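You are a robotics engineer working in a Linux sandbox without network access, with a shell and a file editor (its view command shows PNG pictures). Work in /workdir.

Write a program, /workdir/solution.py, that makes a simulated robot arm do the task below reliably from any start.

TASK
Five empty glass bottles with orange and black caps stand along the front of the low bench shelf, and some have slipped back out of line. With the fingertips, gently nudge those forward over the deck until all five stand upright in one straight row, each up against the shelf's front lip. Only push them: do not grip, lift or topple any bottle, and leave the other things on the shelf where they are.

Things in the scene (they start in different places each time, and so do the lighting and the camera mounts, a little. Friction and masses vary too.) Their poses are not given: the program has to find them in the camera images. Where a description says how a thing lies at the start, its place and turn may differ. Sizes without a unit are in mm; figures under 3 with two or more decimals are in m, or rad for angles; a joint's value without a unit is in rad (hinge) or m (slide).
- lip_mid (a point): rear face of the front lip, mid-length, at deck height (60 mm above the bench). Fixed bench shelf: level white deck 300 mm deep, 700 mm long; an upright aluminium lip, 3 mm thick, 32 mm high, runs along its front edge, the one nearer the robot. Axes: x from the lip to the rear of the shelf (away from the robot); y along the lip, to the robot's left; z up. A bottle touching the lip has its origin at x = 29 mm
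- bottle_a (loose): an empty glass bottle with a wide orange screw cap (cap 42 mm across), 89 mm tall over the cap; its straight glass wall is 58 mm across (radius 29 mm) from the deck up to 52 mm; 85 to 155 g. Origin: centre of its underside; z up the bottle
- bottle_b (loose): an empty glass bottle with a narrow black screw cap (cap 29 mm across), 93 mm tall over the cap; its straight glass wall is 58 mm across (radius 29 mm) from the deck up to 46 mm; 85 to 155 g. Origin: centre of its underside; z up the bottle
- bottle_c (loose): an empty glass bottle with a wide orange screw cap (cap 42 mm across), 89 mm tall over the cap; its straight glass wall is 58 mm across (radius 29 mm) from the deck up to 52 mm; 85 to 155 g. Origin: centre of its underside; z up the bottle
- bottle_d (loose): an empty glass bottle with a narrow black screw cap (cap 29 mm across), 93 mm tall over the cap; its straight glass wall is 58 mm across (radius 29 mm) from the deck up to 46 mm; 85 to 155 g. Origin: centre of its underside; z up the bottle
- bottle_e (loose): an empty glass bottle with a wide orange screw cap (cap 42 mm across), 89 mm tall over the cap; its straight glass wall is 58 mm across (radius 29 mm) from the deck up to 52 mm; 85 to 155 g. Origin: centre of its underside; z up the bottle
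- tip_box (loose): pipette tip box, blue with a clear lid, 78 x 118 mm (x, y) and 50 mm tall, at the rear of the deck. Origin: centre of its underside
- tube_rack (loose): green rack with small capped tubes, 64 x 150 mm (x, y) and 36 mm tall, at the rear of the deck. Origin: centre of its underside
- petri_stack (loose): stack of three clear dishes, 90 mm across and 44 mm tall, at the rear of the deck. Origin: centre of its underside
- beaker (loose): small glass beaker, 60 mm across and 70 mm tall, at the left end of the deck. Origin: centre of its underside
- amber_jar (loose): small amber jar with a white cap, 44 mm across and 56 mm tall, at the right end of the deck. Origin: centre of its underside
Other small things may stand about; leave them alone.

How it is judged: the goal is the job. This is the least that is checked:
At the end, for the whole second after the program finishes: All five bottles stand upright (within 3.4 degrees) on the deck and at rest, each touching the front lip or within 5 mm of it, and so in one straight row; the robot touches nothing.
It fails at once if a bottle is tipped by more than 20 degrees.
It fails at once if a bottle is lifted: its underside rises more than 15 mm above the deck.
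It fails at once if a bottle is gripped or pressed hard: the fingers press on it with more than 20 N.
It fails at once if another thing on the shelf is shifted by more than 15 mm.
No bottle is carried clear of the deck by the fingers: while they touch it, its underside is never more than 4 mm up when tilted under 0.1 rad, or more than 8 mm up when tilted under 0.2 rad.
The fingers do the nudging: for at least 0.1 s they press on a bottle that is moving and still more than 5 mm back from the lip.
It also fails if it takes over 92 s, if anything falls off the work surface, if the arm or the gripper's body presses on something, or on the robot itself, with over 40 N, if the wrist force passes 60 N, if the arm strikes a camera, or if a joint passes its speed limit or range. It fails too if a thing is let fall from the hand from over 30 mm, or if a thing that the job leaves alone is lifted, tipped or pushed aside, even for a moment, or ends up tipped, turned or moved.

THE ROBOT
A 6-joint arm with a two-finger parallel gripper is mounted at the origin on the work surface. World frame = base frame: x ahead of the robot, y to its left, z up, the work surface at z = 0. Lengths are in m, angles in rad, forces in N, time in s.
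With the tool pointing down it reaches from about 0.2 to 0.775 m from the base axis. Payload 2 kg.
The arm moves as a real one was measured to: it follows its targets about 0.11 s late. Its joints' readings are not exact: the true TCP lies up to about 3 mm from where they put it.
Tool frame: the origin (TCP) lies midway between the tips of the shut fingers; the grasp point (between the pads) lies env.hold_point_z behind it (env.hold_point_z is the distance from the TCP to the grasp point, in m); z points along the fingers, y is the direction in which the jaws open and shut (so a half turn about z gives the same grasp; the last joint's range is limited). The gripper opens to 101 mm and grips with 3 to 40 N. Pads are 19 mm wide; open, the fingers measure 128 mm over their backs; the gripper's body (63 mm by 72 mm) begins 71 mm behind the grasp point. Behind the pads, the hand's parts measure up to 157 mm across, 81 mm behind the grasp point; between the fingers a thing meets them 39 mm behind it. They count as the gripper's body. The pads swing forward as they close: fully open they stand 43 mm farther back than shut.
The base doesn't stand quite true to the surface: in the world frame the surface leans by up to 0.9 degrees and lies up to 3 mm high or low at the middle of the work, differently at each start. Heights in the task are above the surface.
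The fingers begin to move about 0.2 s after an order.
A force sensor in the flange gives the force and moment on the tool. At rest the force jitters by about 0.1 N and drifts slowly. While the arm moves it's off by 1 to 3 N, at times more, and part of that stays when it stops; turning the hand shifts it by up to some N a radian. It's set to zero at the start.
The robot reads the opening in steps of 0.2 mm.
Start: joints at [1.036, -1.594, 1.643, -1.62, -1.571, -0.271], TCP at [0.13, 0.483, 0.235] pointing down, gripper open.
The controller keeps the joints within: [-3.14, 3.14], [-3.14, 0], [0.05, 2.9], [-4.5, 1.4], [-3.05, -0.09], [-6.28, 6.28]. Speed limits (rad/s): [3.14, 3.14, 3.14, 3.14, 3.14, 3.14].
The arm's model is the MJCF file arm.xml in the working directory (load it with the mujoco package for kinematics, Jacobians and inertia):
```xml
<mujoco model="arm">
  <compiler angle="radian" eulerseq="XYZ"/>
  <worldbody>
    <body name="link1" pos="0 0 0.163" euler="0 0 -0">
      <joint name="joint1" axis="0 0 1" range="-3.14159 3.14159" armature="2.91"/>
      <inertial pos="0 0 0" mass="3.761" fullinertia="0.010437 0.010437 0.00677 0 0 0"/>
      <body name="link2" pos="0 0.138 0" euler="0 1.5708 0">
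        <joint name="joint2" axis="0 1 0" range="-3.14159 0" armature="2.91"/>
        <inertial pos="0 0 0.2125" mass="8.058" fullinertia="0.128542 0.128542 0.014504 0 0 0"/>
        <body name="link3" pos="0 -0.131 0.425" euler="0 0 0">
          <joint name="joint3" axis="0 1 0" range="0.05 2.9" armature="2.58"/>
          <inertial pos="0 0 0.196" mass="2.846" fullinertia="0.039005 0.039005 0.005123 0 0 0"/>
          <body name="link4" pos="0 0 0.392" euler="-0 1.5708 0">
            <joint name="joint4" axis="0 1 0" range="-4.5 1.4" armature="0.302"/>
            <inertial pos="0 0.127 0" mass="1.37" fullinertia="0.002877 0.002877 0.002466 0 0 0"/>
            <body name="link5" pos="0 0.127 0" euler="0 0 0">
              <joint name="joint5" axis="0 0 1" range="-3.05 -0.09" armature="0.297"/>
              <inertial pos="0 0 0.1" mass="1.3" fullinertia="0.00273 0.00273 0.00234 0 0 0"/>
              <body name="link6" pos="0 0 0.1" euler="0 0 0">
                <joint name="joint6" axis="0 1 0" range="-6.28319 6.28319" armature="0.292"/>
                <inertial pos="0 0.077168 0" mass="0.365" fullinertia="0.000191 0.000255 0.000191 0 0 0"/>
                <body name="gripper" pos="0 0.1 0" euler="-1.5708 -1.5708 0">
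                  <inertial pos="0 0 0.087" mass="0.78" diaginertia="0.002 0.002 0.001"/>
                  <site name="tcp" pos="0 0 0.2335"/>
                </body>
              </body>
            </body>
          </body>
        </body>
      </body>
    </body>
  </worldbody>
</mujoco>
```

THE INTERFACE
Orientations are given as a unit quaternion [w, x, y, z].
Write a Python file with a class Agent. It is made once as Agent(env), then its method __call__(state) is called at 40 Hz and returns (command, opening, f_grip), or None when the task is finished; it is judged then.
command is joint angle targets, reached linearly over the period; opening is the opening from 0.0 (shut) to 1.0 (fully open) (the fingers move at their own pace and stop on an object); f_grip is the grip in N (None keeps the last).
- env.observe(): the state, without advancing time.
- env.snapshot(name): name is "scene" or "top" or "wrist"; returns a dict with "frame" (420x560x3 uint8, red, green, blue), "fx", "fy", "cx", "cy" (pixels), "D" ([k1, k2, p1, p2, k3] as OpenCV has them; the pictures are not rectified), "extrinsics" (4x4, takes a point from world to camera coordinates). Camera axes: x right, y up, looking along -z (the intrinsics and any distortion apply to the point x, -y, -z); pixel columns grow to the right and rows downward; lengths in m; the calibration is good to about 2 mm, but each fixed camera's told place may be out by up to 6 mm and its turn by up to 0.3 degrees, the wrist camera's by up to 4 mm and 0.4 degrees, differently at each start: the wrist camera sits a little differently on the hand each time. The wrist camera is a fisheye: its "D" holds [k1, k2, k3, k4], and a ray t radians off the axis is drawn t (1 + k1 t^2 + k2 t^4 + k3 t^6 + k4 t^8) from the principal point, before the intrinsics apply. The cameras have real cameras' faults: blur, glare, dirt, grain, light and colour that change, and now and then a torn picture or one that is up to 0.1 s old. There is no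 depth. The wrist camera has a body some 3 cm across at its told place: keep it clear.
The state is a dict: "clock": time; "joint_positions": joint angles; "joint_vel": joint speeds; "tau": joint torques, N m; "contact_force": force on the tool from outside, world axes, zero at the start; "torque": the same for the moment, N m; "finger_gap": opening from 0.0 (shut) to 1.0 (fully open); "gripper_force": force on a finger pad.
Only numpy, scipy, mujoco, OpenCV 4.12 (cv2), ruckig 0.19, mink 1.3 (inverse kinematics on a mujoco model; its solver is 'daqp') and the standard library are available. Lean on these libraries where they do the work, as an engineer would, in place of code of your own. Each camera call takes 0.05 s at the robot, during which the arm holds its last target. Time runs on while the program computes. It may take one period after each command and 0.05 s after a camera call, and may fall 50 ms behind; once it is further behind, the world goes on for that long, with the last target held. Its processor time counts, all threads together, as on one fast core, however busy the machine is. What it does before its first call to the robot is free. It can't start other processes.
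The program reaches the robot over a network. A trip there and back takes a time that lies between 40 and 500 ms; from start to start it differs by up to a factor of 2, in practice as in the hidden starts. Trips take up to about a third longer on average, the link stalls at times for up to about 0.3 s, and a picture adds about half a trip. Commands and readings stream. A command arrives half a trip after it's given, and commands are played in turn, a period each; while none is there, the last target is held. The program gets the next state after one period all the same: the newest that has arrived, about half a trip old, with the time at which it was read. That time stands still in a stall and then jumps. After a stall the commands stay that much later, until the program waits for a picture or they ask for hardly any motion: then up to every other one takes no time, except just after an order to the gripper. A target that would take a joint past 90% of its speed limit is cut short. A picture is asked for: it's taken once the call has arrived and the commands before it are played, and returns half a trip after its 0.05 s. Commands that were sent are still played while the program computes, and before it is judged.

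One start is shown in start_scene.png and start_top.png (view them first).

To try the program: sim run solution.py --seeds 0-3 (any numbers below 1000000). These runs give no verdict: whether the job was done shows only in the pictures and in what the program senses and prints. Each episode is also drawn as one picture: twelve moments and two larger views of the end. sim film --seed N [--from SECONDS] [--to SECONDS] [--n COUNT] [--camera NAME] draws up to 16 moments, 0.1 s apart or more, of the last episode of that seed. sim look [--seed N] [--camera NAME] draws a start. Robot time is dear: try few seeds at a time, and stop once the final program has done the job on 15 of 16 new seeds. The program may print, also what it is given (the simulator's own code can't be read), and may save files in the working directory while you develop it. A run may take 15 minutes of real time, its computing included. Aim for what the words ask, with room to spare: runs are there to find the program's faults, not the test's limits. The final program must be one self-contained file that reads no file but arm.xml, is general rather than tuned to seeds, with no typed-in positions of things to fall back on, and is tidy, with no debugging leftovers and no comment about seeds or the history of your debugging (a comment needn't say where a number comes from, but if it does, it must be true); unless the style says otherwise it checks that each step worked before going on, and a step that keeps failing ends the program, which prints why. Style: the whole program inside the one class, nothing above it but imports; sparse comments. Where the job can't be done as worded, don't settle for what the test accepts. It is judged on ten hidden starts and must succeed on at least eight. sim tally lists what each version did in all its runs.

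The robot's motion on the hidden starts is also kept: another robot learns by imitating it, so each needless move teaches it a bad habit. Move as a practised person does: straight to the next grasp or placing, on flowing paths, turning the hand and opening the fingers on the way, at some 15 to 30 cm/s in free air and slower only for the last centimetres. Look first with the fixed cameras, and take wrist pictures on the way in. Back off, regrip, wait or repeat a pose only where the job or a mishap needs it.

View /workdir/start_scene.png

View /workdir/start_top.png

```bash
cd /workdir; ls -la; sim --help; cat arm.xml | head -5; nproc; python -V
```

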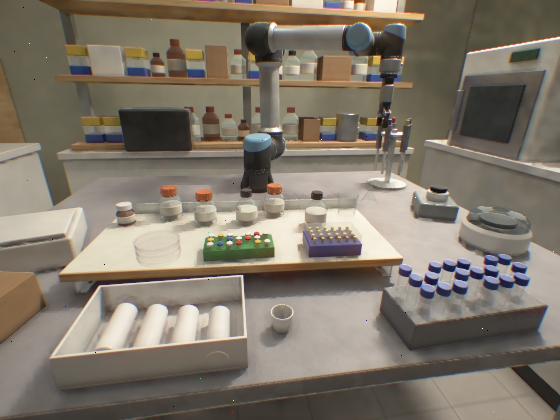

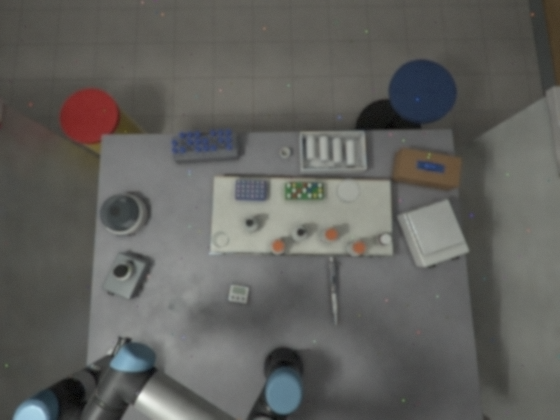

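```text
total 528
drwxr-xr-x  3 agent agent   4096 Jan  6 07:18 .
drwxr-xr-x 23 root  root    4096 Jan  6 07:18 ..
-rw-r--r--  1 agent agent   1909 Jan  1  1970 arm.xml
drwxr-xr-x  2 agent agent   4096 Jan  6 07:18 pics
-rw-r--r--  1 agent agent 268290 Jan  1  1970 start_scene.png
-rw-r--r--  1 agent agent 251752 Jan  1  1970 start_top.png
usage: sim [-h] {run,look,film,tally} ...

positional arguments:
  {run,look,film,tally}

options:
  -h, --help            show this help message and exit
<mujoco model="arm">
  <compiler angle="radian" eulerseq="XYZ"/>
  <worldbody>
    <body name="link1" pos="0 0 0.163" euler="0 0 -0">
      <joint name="joint1" axis="0 0 1" range="-3.14159 3.14159" armature="2.91"/>
4
Python 3.13.15
```

```bash
cd /workdir; for c in run look film tally; do sim $c --help; done; ls pics; sim tally
```

```text
usage: sim run [-h] [--seeds SEEDS] [--film] program

positional arguments:
  program

options:
  -h, --help     show this help message and exit
  --seeds SEEDS
  --film
usage: sim look [-h] [--seed SEED] [--camera CAMERA]

options:
  -h, --help       show this help message and exit
  --seed SEED
  --camera CAMERA
usage: sim film [-h] [--seed SEED] [--from START] [--to STOP] [--n N]
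                [--camera CAMERA]

options:
  -h, --help       show this help message and exit
  --seed SEED
  --from START
  --to STOP
  --n N
  --camera CAMERA
usage: sim tally [-h] [program]

positional arguments:
  program

options:
  -h, --help  show this help message and exit
no runs yet
```

```bash
cd /workdir; for s in 1 2 3; do sim look --seed $s; done; sim look --seed 1 --camera wrist;  sim look --seed 1 --camera top; ls pics
mkdir -p dev data; cat > dev/grab.py <<'E'
import numpy as np, pickle, time
class Agent:
    def __init__(s, env):
        s.env=env
        print([a for a in dir(env) if not a.startswith('_')], env.hold_point_z)
        d={}
        print(env.observe())
        for n in ['scene','top','wrist','scene','top']:
            d.setdefault(n,[]).append(env.snapshot(n)); print(env.observe()['clock'])
        d['state']=env.observe()
        for n in ['scene','top','wrist']:
            print(n,{k:v for k,v in d[n][0].items() if k!='frame'})
        pickle.dump(d,open('/workdir/data/g_%d.pkl'%int(time.time()*1000),'wb'))
    def __call__(s,st): return None
E
sim run dev/grab.py --seeds 0-1; ls data
```

```text
picture: /workdir/pics/look_1.png
picture: /workdir/pics/look_2.png
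picture: /workdir/pics/look_3.png
picture: /workdir/pics/look_4.png
picture: /workdir/pics/look_5.png
look_1.png
look_2.png
look_3.png
look_4.png
look_5.png
seed 0: ran (3.01 s)
  peaks (forces smoothed over 0.04 s; joint_speed as a share of its limit): {'wrist_N': 0.03, 'joint_speed': 0.0}
  printed:
    ['Unreachable', 'hold_point_z', 'observe', 'snapshot'] 0.015
    {'clock': 0.0, 'joint_positions': array([ 1.035696, -1.5939  ,  1.643412, -1.6203  , -1.5708  , -0.271308]), 'joint_vel': array([ 1.68603863e-03, -9.41732286e-04, -3.24957416e-03, -1.07394422e-03,
           -2.43166789e-03,  8.10032972e-05]), 'tau': array([ 1.76901118e-02, -2.16788895e+01, -2.24882593e+01, -2.39187470e+00,
           -1.82108450e-02,  4.29903245e-03]), 'contact_force': array([0., 0., 0.]), 'torque': array([-4.00450541e-05, -5.63446704e-04,  3.40834771e-04]), 'gripper_force': 0.0, 'finger_gap': 0.9995039682539683}
    0.2417
    0.5833
    0.925
    1.275
    1.6167
    scene {'fx': 294.62222222222226, 'fy': 294.62222222222226, 'cx': 279.5, 'cy': 209.5, 'D': array([ 0.003 , -0.0001,  0.    ,  0.    ,  0.    ]), 'extrinsics': array([[ 0.1635494 ,  0.98643389,  0.01413392, -0.11878239],
           [-0.42660624,  0.05779817,  0.90258877,  0.15154411],
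           [ 0.88952724, -0.15364747,  0.43027171, -1.30062847],
           [ 0.        ,  0.        ,  0.        ,  1.        ]])}
    top {'fx': 305.5733333333334, 'fy': 305.5733333333334, 'cx': 277.6333333333333, 'cy': 214.47, 'D': array([0., 0., 0., 0., 0.]), 'extrinsics': array([[-0.00732803, -0.99995259, -0.00641197,  0.01801819],
           [ 0.99085698, -0.00812493,  0.13467154, -0.57377784],
           [-0.13471726, -0.00536647,  0.99086955, -1.1624406 ],
           [ 0.        ,  0.        ,  0.        ,  1.        ]])}
    wrist {'fx': 216.98250000000002, 'fy': 217.09449999999998, 'cx': 278.576, 'cy': 209.4195, 'D': array([-0.02317,  0.00144, -0.00121, -0.00016]), 'extrinsics': array([[ 9.65157934e-01, -2.61666510e-01,  8.94563394e-04,
            -2.38754651e-03],
           [ 2.38334086e-01,  8.77674717e-01, -4.15793164e-01,
            -3.70960395e-01],
           [ 1.08014011e-01,  4.01519276e-01,  9.09458764e-01,
            -6.18938470e-01],
           [ 0.00000000e+00,  0.00000000e+00,  0.00000000e+00,
             1.00000000e+00]])}
seed 1: ran (2.66 s)
  peaks (forces smoothed over 0.04 s; joint_speed as a share of its limit): {'wrist_N': 0.02, 'joint_speed': 0.0}
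  printed:
    ['Unreachable', 'hold_point_z', 'observe', 'snapshot'] 0.015
    {'clock': 0.0, 'joint_positions': array([ 1.035696, -1.5939  ,  1.6434  , -1.6203  , -1.5708  , -0.271296]), 'joint_vel': array([-0.00057276,  0.00060078, -0.00255311, -0.000114  ,  0.00326751,
            0.00226505]), 'tau': array([-3.30492408e-01, -2.11018979e+01, -2.25208107e+01, -2.41476121e+00,
           -1.66051316e-02,  9.74372632e-03]), 'contact_force': array([0., 0., 0.]), 'torque': array([0.00653067, 0.00435353, 0.00246083]), 'gripper_force': 0.0, 'finger_gap': 0.9995039682539683}
    0.1917
    0.475
    0.7417
    1.0167
    1.2833
    scene {'fx': 294.62222222222226, 'fy': 294.62222222222226, 'cx': 279.5, 'cy': 209.5, 'D': array([ 0.003 , -0.0001,  0.    ,  0.    ,  0.    ]), 'extrinsics': array([[ 0.20406794,  0.97894051,  0.00563507, -0.15019597],
           [-0.37512224,  0.07287779,  0.92410613,  0.12874693],
           [ 0.90423425, -0.19069427,  0.38209438, -1.29332528],
           [ 0.        ,  0.        ,  0.        ,  1.        ]])}
    top {'fx': 305.5733333333334, 'fy': 305.5733333333334, 'cx': 277.6333333333333, 'cy': 214.47, 'D': array([0., 0., 0., 0., 0.]), 'extrinsics': array([[-2.00281872e-02, -9.99796197e-01, -2.53703183e-03,
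             4.03502270e-02],
           [ 9.91100477e-01, -2.01878732e-02,  1.31576193e-01,
            -5.69923317e-01],
           [-1.31600595e-01,  1.20779161e-04,  9.91302814e-01,
            -1.18469406e+00],
           [ 0.00000000e+00,  0.00000000e+00,  0.00000000e+00,
             1.00000000e+00]])}
    wrist {'fx': 216.98250000000002, 'fy': 217.09449999999998, 'cx': 278.576, 'cy': 209.4195, 'D': array([-0.02317,  0.00144, -0.00121, -0.00016]), 'extrinsics': array([[ 9.65157893e-01, -2.61666662e-01,  8.94631471e-04,
            -2.38772610e-03],
           [ 2.38334240e-01,  8.77674633e-01, -4.15793253e-01,
            -3.70960376e-01],
           [ 1.08014037e-01,  4.01519361e-01,  9.09458724e-01,
            -6.18938371e-01],
           [ 0.00000000e+00,  0.00000000e+00,  0.00000000e+00,
             1.00000000e+00]])}
2 run
g_1799219933611.pkl
g_1799219934223.pkl
```

```bash
cd /workdir; cat > dev/v.py <<'E'
import pickle,glob,cv2,numpy as np
rows=[]
for f in sorted(glob.glob('data/g_*.pkl')):
    d=pickle.load(open(f,'rb'))
    a=cv2.resize(d['scene'][0]['frame'][150:310,40:440],None,fx=2.5,fy=2.5,interpolation=cv2.INTER_CUBIC)
    b=cv2.resize(d['top'][0]['frame'][160:280,180:420],(800,400),interpolation=cv2.INTER_CUBIC)
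    rows.append(np.hstack([a,b]))
cv2.imwrite('pics/v.png',np.vstack(rows)[...,::-1])
E
python dev/v.py
```

View /workdir/pics/v.png

View /workdir/pics/look_2.png

View /workdir/pics/look_4.png

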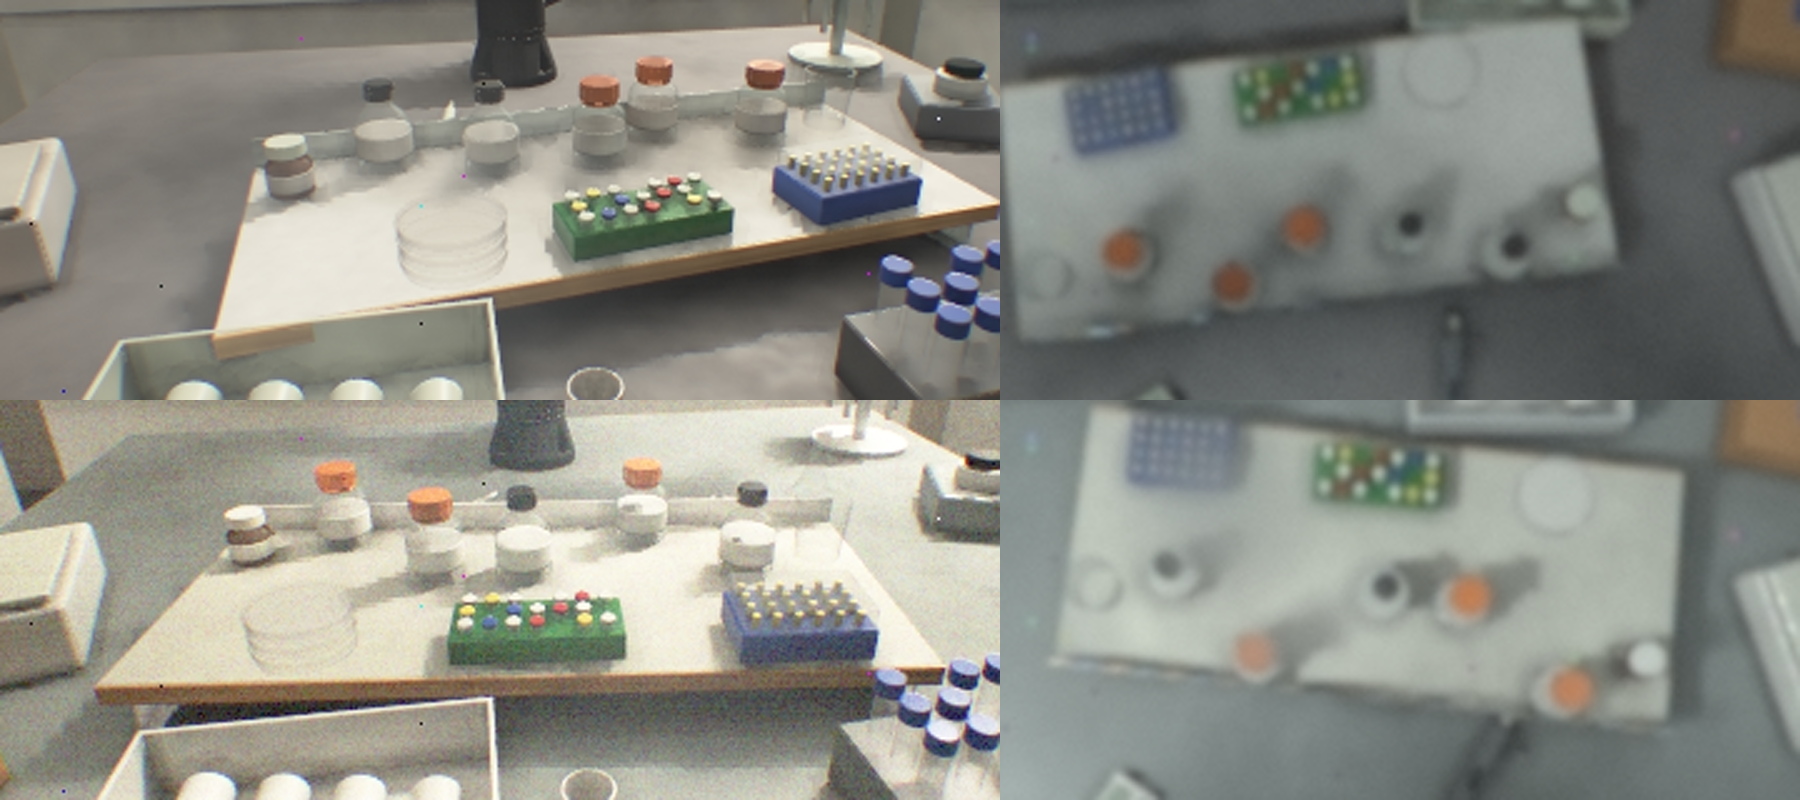

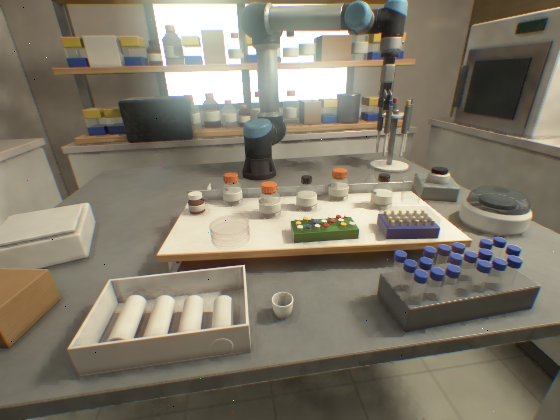

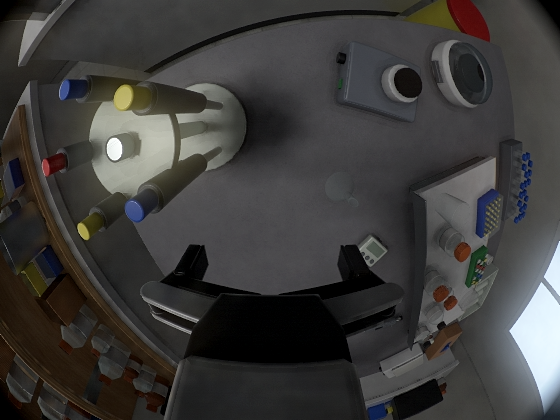

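```bash
cd /workdir; cat > dev/common.py <<'E'
import numpy as np, cv2
def project(c,P):
    P=np.asarray(P,float); E=c['extrinsics']; p=(P@E[:3,:3].T+E[:3,3])*[1,-1,-1]
    D=c['D']
    if len(D)==4:
        r=np.hypot(p[...,0],p[...,1])+1e-12; t=np.arctan2(r,p[...,2]); s=t*(1+D[0]*t**2+D[1]*t**4+D[2]*t**6+D[3]*t**8)/r
        x,y=p[...,0]*s,p[...,1]*s
    else:
        x,y=p[...,0]/p[...,2],p[...,1]/p[...,2]; r=x*x+y*y; s=1+D[0]*r+D[1]*r*r; x,y=x*s,y*s
    return np.stack([c['fx']*x+c['cx'],c['fy']*y+c['cy']],-1)
def ortho(c,z,x0=0.35,x1=0.9,y0=-0.45,y1=0.45,res=0.001):
    X,Y=np.meshgrid(np.arange(x1,x0,-res),np.arange(y1,y0,-res),indexing='ij')
    uv=project(c,np.stack([X,Y,X*0+z],-1)).astype(np.float32)
    return cv2.remap(c['frame'],uv[...,0],uv[...,1],cv2.INTER_CUBIC)
E
cat > dev/v.py <<'E'
import pickle,glob,cv2,numpy as np
from common import *
rows=[]
for f in sorted(glob.glob('data/g_*.pkl')):
    d=pickle.load(open(f,'rb'))
    rows.append(np.hstack([ortho(d['top'][0],0.06),ortho(d['scene'][0],0.06)]))
cv2.imwrite('pics/v.png',np.vstack(rows)[...,::-1])
E
python dev/v.py
for s in 2 3 4 5 6 7 8 9 10 11 12 13; do sim look --seed $s --camera top; done >/dev/null
python - <<'E'
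import cv2,numpy as np
ims=[cv2.resize(cv2.imread(f'pics/look_{i}.png')[140:300,170:430],None,fx=2,fy=2,interpolation=cv2.INTER_CUBIC) for i in range(6,18)]
cv2.imwrite('pics/m.png',np.vstack([np.hstack(ims[i:i+3]) for i in range(0,12,3)]))
E
```

View /workdir/pics/v.png

View /workdir/pics/m.png

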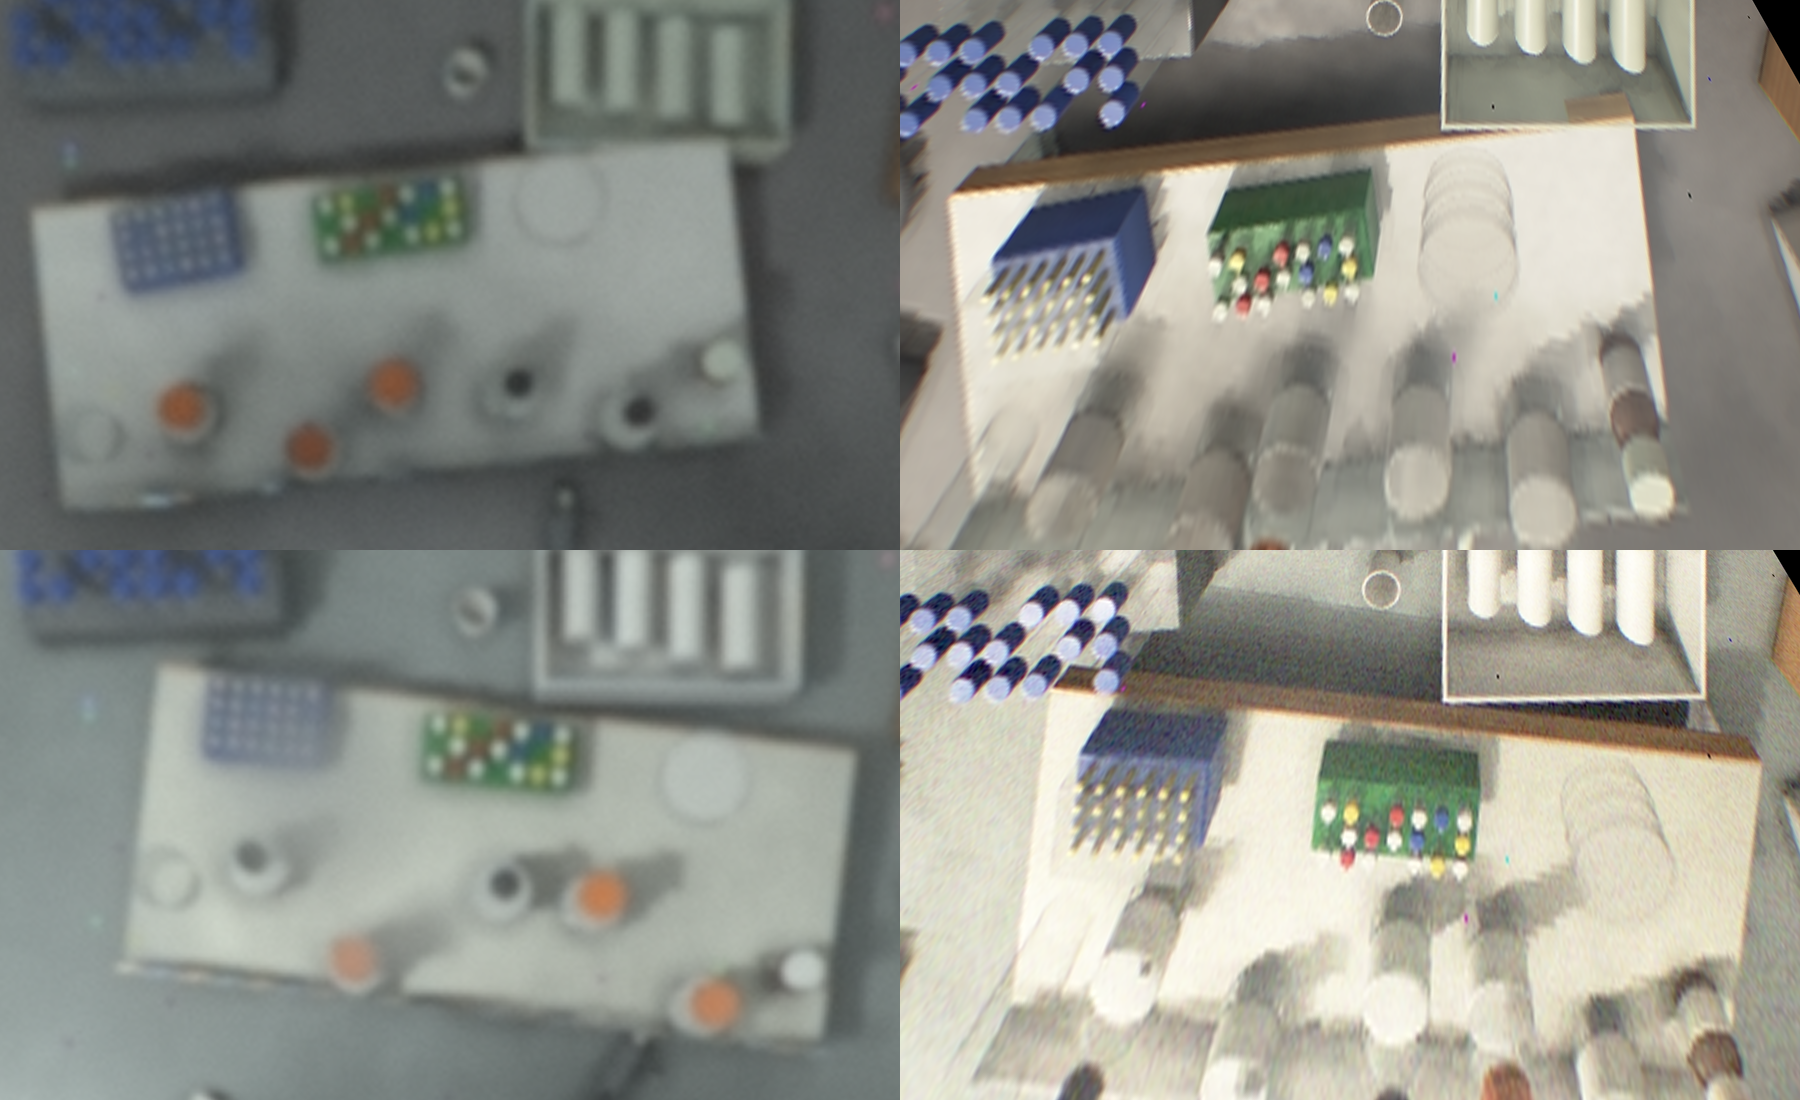

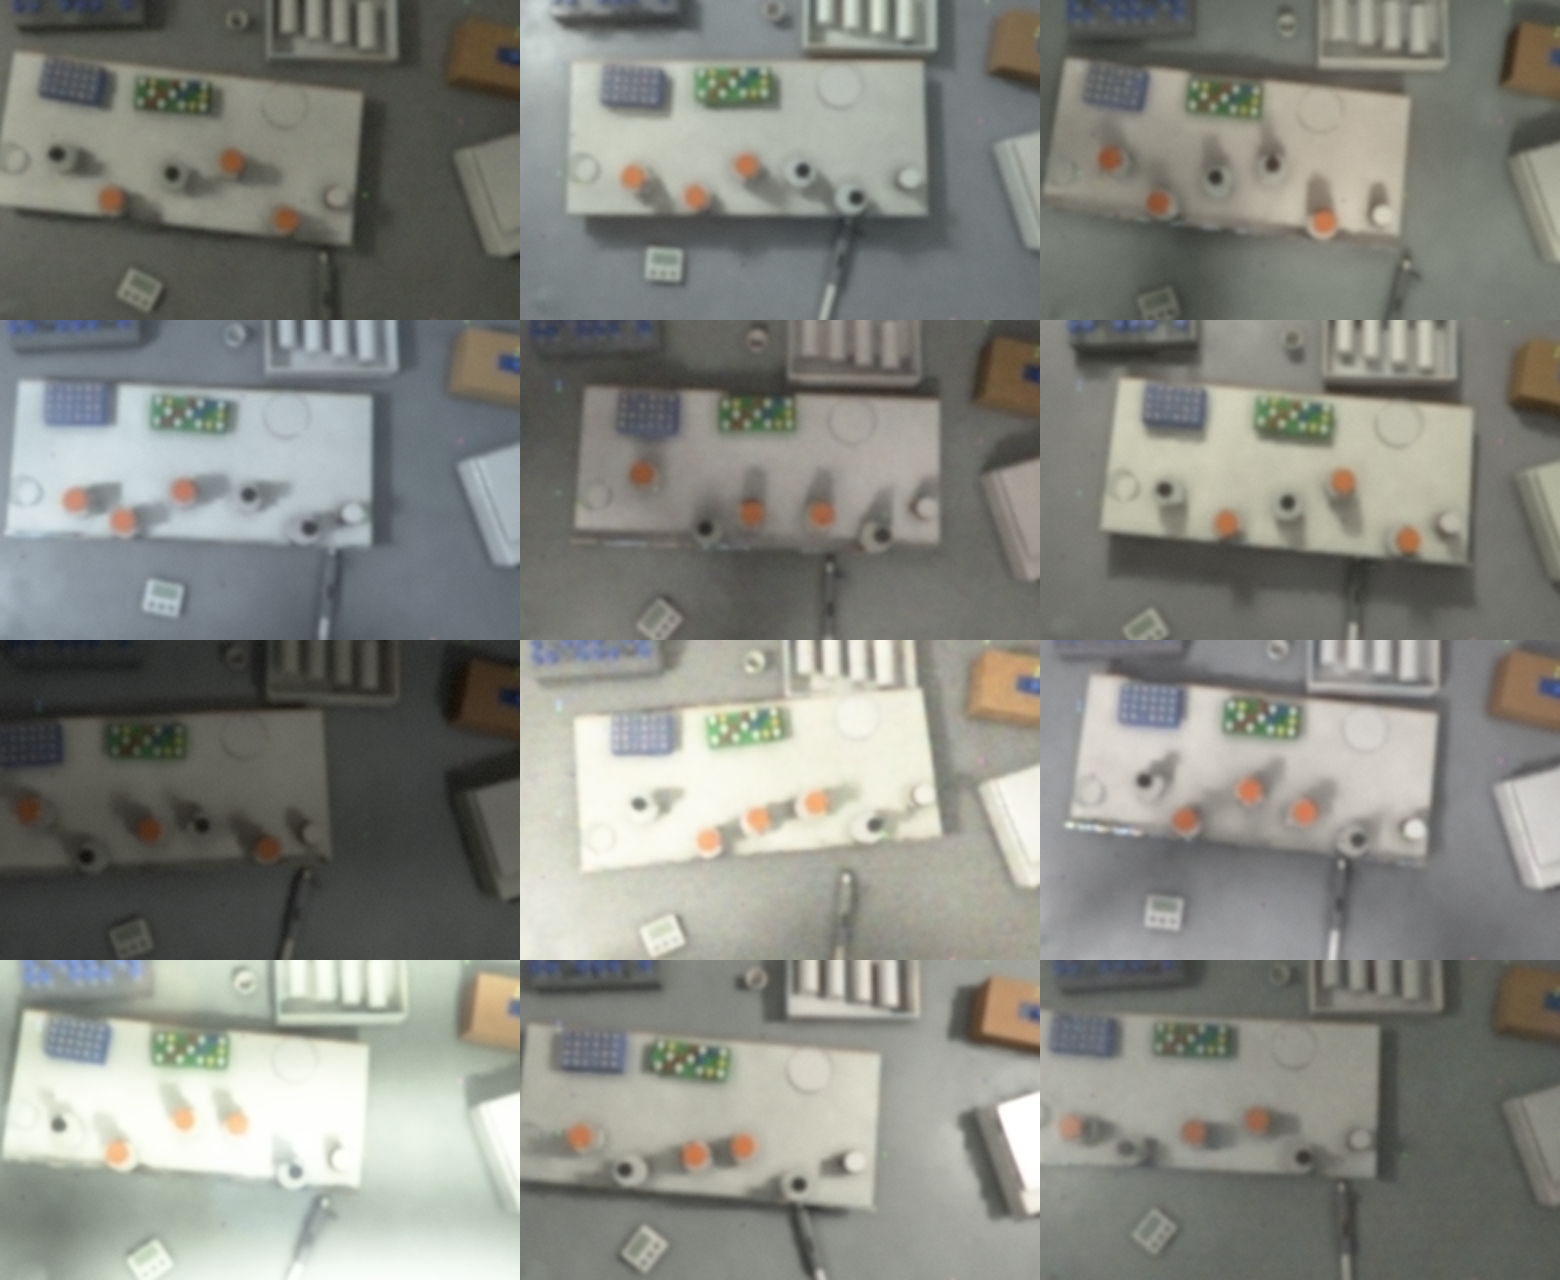

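```bash
cd /workdir; cat > dev/grab2.py <<'E'
import numpy as np, pickle, time, mujoco, mink
class Agent:
    def __init__(s, env):
        s.env=env
        s.m=mujoco.MjModel.from_xml_path('arm.xml'); s.c=mink.Configuration(s.m)
        s.t=mink.FrameTask('tcp','site',1.,1.)
        s.st=env.observe(); s.c.update(s.st['joint_positions'])
        s.g=s.run()
    def ik(s,p,R):
        s.t.set_target(mink.SE3.from_rotation_and_translation(mink.SO3.from_matrix(R),p))
        for _ in range(3): s.c.integrate_inplace(mink.solve_ik(s.c,[s.t],1.,'daqp',1e-9),1.)
        return s.c.q.copy()
    def run(s):
        d={}
        for n in ['scene','top']: d.setdefault(n,[]).append(s.env.snapshot(n))
        T=s.c.get_transform_frame_to_world('tcp','site').as_matrix()
        w=s.env.snapshot('wrist')
        print(np.round(T,3)); print(np.round(np.linalg.inv(w['extrinsics']@T),4))
        R0=T[:3,:3]; p=T[:3,3]; a=0; log=[]
        for goal,b,n in [((0.56,0.2,0.2),np.radians(105.2),100),((0.56,0.0,0.2),np.radians(105.2),45),((0.56,-0.12,0.2),np.radians(105.2),30)]:
            goal=np.array(goal)
            for i in range(n+16):
                u=min(1,(i+1)/n); u=u**3*(10-15*u+6*u*u)
                R=mink.SO3.from_z_radians(a+(b-a)*u).as_matrix()@R0
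                q=s.ik(p+(goal-p)*u,R); log.append((q,s.st))
                yield q,0.3,10.
            p,a=goal,b
            d.setdefault('wrist',[]).append(s.env.snapshot('wrist')); d.setdefault('st',[]).append(s.env.observe())
        d['scene'].append(s.env.snapshot('scene')); d['log']=log
        pickle.dump(d,open('/workdir/data/h_%d.pkl'%int(time.time()*1000),'wb'))
    def __call__(s,st):
        s.st=st; return next(s.g,None)
E
sim run dev/grab2.py --seeds 6,8,9,11,13 || true; ls data
```

```text
seed 6: ran (9.64 s)
  peaks (forces smoothed over 0.04 s; joint_speed as a share of its limit): {'wrist_N': 1.2, 'joint_speed': 0.67}
  printed:
    [[ 0.261  0.965  0.     0.13 ]
     [ 0.965 -0.261 -0.     0.483]
     [-0.     0.    -1.     0.235]
     [ 0.     0.     0.     1.   ]]
    [[-9.000e-04  9.095e-01  4.158e-01  9.470e-02]
     [ 1.000e+00  1.200e-03 -4.000e-04  2.600e-03]
     [-9.000e-04  4.158e-01 -9.095e-01 -1.737e-01]
     [ 0.000e+00  0.000e+00  0.000e+00  1.000e+00]]
seed 8: ran (9.88 s)
  peaks (forces smoothed over 0.04 s; joint_speed as a share of its limit): {'wrist_N': 2.79, 'joint_speed': 0.66}
  printed:
    [[ 0.261  0.965  0.     0.13 ]
     [ 0.965 -0.261  0.     0.483]
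     [ 0.    -0.    -1.     0.235]
     [ 0.     0.     0.     1.   ]]
    [[-9.000e-04  9.095e-01  4.158e-01  9.470e-02]
     [ 1.000e+00  1.200e-03 -4.000e-04  2.600e-03]
     [-9.000e-04  4.158e-01 -9.095e-01 -1.737e-01]
     [ 0.000e+00  0.000e+00  0.000e+00  1.000e+00]]
seed 9: ran (9.09 s)
  peaks (forces smoothed over 0.04 s; joint_speed as a share of its limit): {'wrist_N': 1.22, 'joint_speed': 0.67}
  printed:
    [[ 0.261  0.965  0.     0.13 ]
     [ 0.965 -0.261 -0.     0.483]
     [-0.     0.    -1.     0.235]
     [ 0.     0.     0.     1.   ]]
    [[-1.000e-03  9.095e-01  4.158e-01  9.470e-02]
     [ 1.000e+00  1.200e-03 -4.000e-04  2.600e-03]
     [-9.000e-04  4.158e-01 -9.095e-01 -1.737e-01]
     [ 0.000e+00  0.000e+00  0.000e+00  1.000e+00]]
seed 11: ran (8.96 s)
  peaks (forces smoothed over 0.04 s; joint_speed as a share of its limit): {'wrist_N': 1.24, 'joint_speed': 0.67}
  printed:
    [[ 0.261  0.965  0.     0.13 ]
     [ 0.965 -0.261  0.     0.483]
     [ 0.     0.    -1.     0.235]
     [ 0.     0.     0.     1.   ]]
    [[-1.000e-03  9.095e-01  4.158e-01  9.470e-02]
     [ 1.000e+00  1.200e-03 -4.000e-04  2.600e-03]
     [-9.000e-04  4.158e-01 -9.095e-01 -1.737e-01]
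     [ 0.000e+00  0.000e+00  0.000e+00  1.000e+00]]
seed 13: ran (9.0 s)
  peaks (forces smoothed over 0.04 s; joint_speed as a share of its limit): {'wrist_N': 1.24, 'joint_speed': 0.67}
  printed:
    [[ 0.261  0.965  0.     0.13 ]
     [ 0.965 -0.261 -0.     0.483]
     [-0.     0.    -1.     0.235]
     [ 0.     0.     0.     1.   ]]
    [[-1.000e-03  9.095e-01  4.158e-01  9.470e-02]
     [ 1.000e+00  1.300e-03 -4.000e-04  2.600e-03]
     [-9.000e-04  4.158e-01 -9.095e-01 -1.737e-01]
     [ 0.000e+00  0.000e+00  0.000e+00  1.000e+00]]
seed 6 drawn, picture: /workdir/pics/film_7_6.png
seed 8 drawn, picture: /workdir/pics/film_7_8.png
seed 9 drawn, picture: /workdir/pics/film_7_9.png
seed 11 drawn, picture: /workdir/pics/film_7_11.png
seed 13 drawn, picture: /workdir/pics/film_7_13.png
5 run
g_1799219933611.pkl
g_1799219934223.pkl
h_1799220074832.pkl
h_1799220075627.pkl
h_1799220075741.pkl
h_1799220076151.pkl
h_1799220084686.pkl
```

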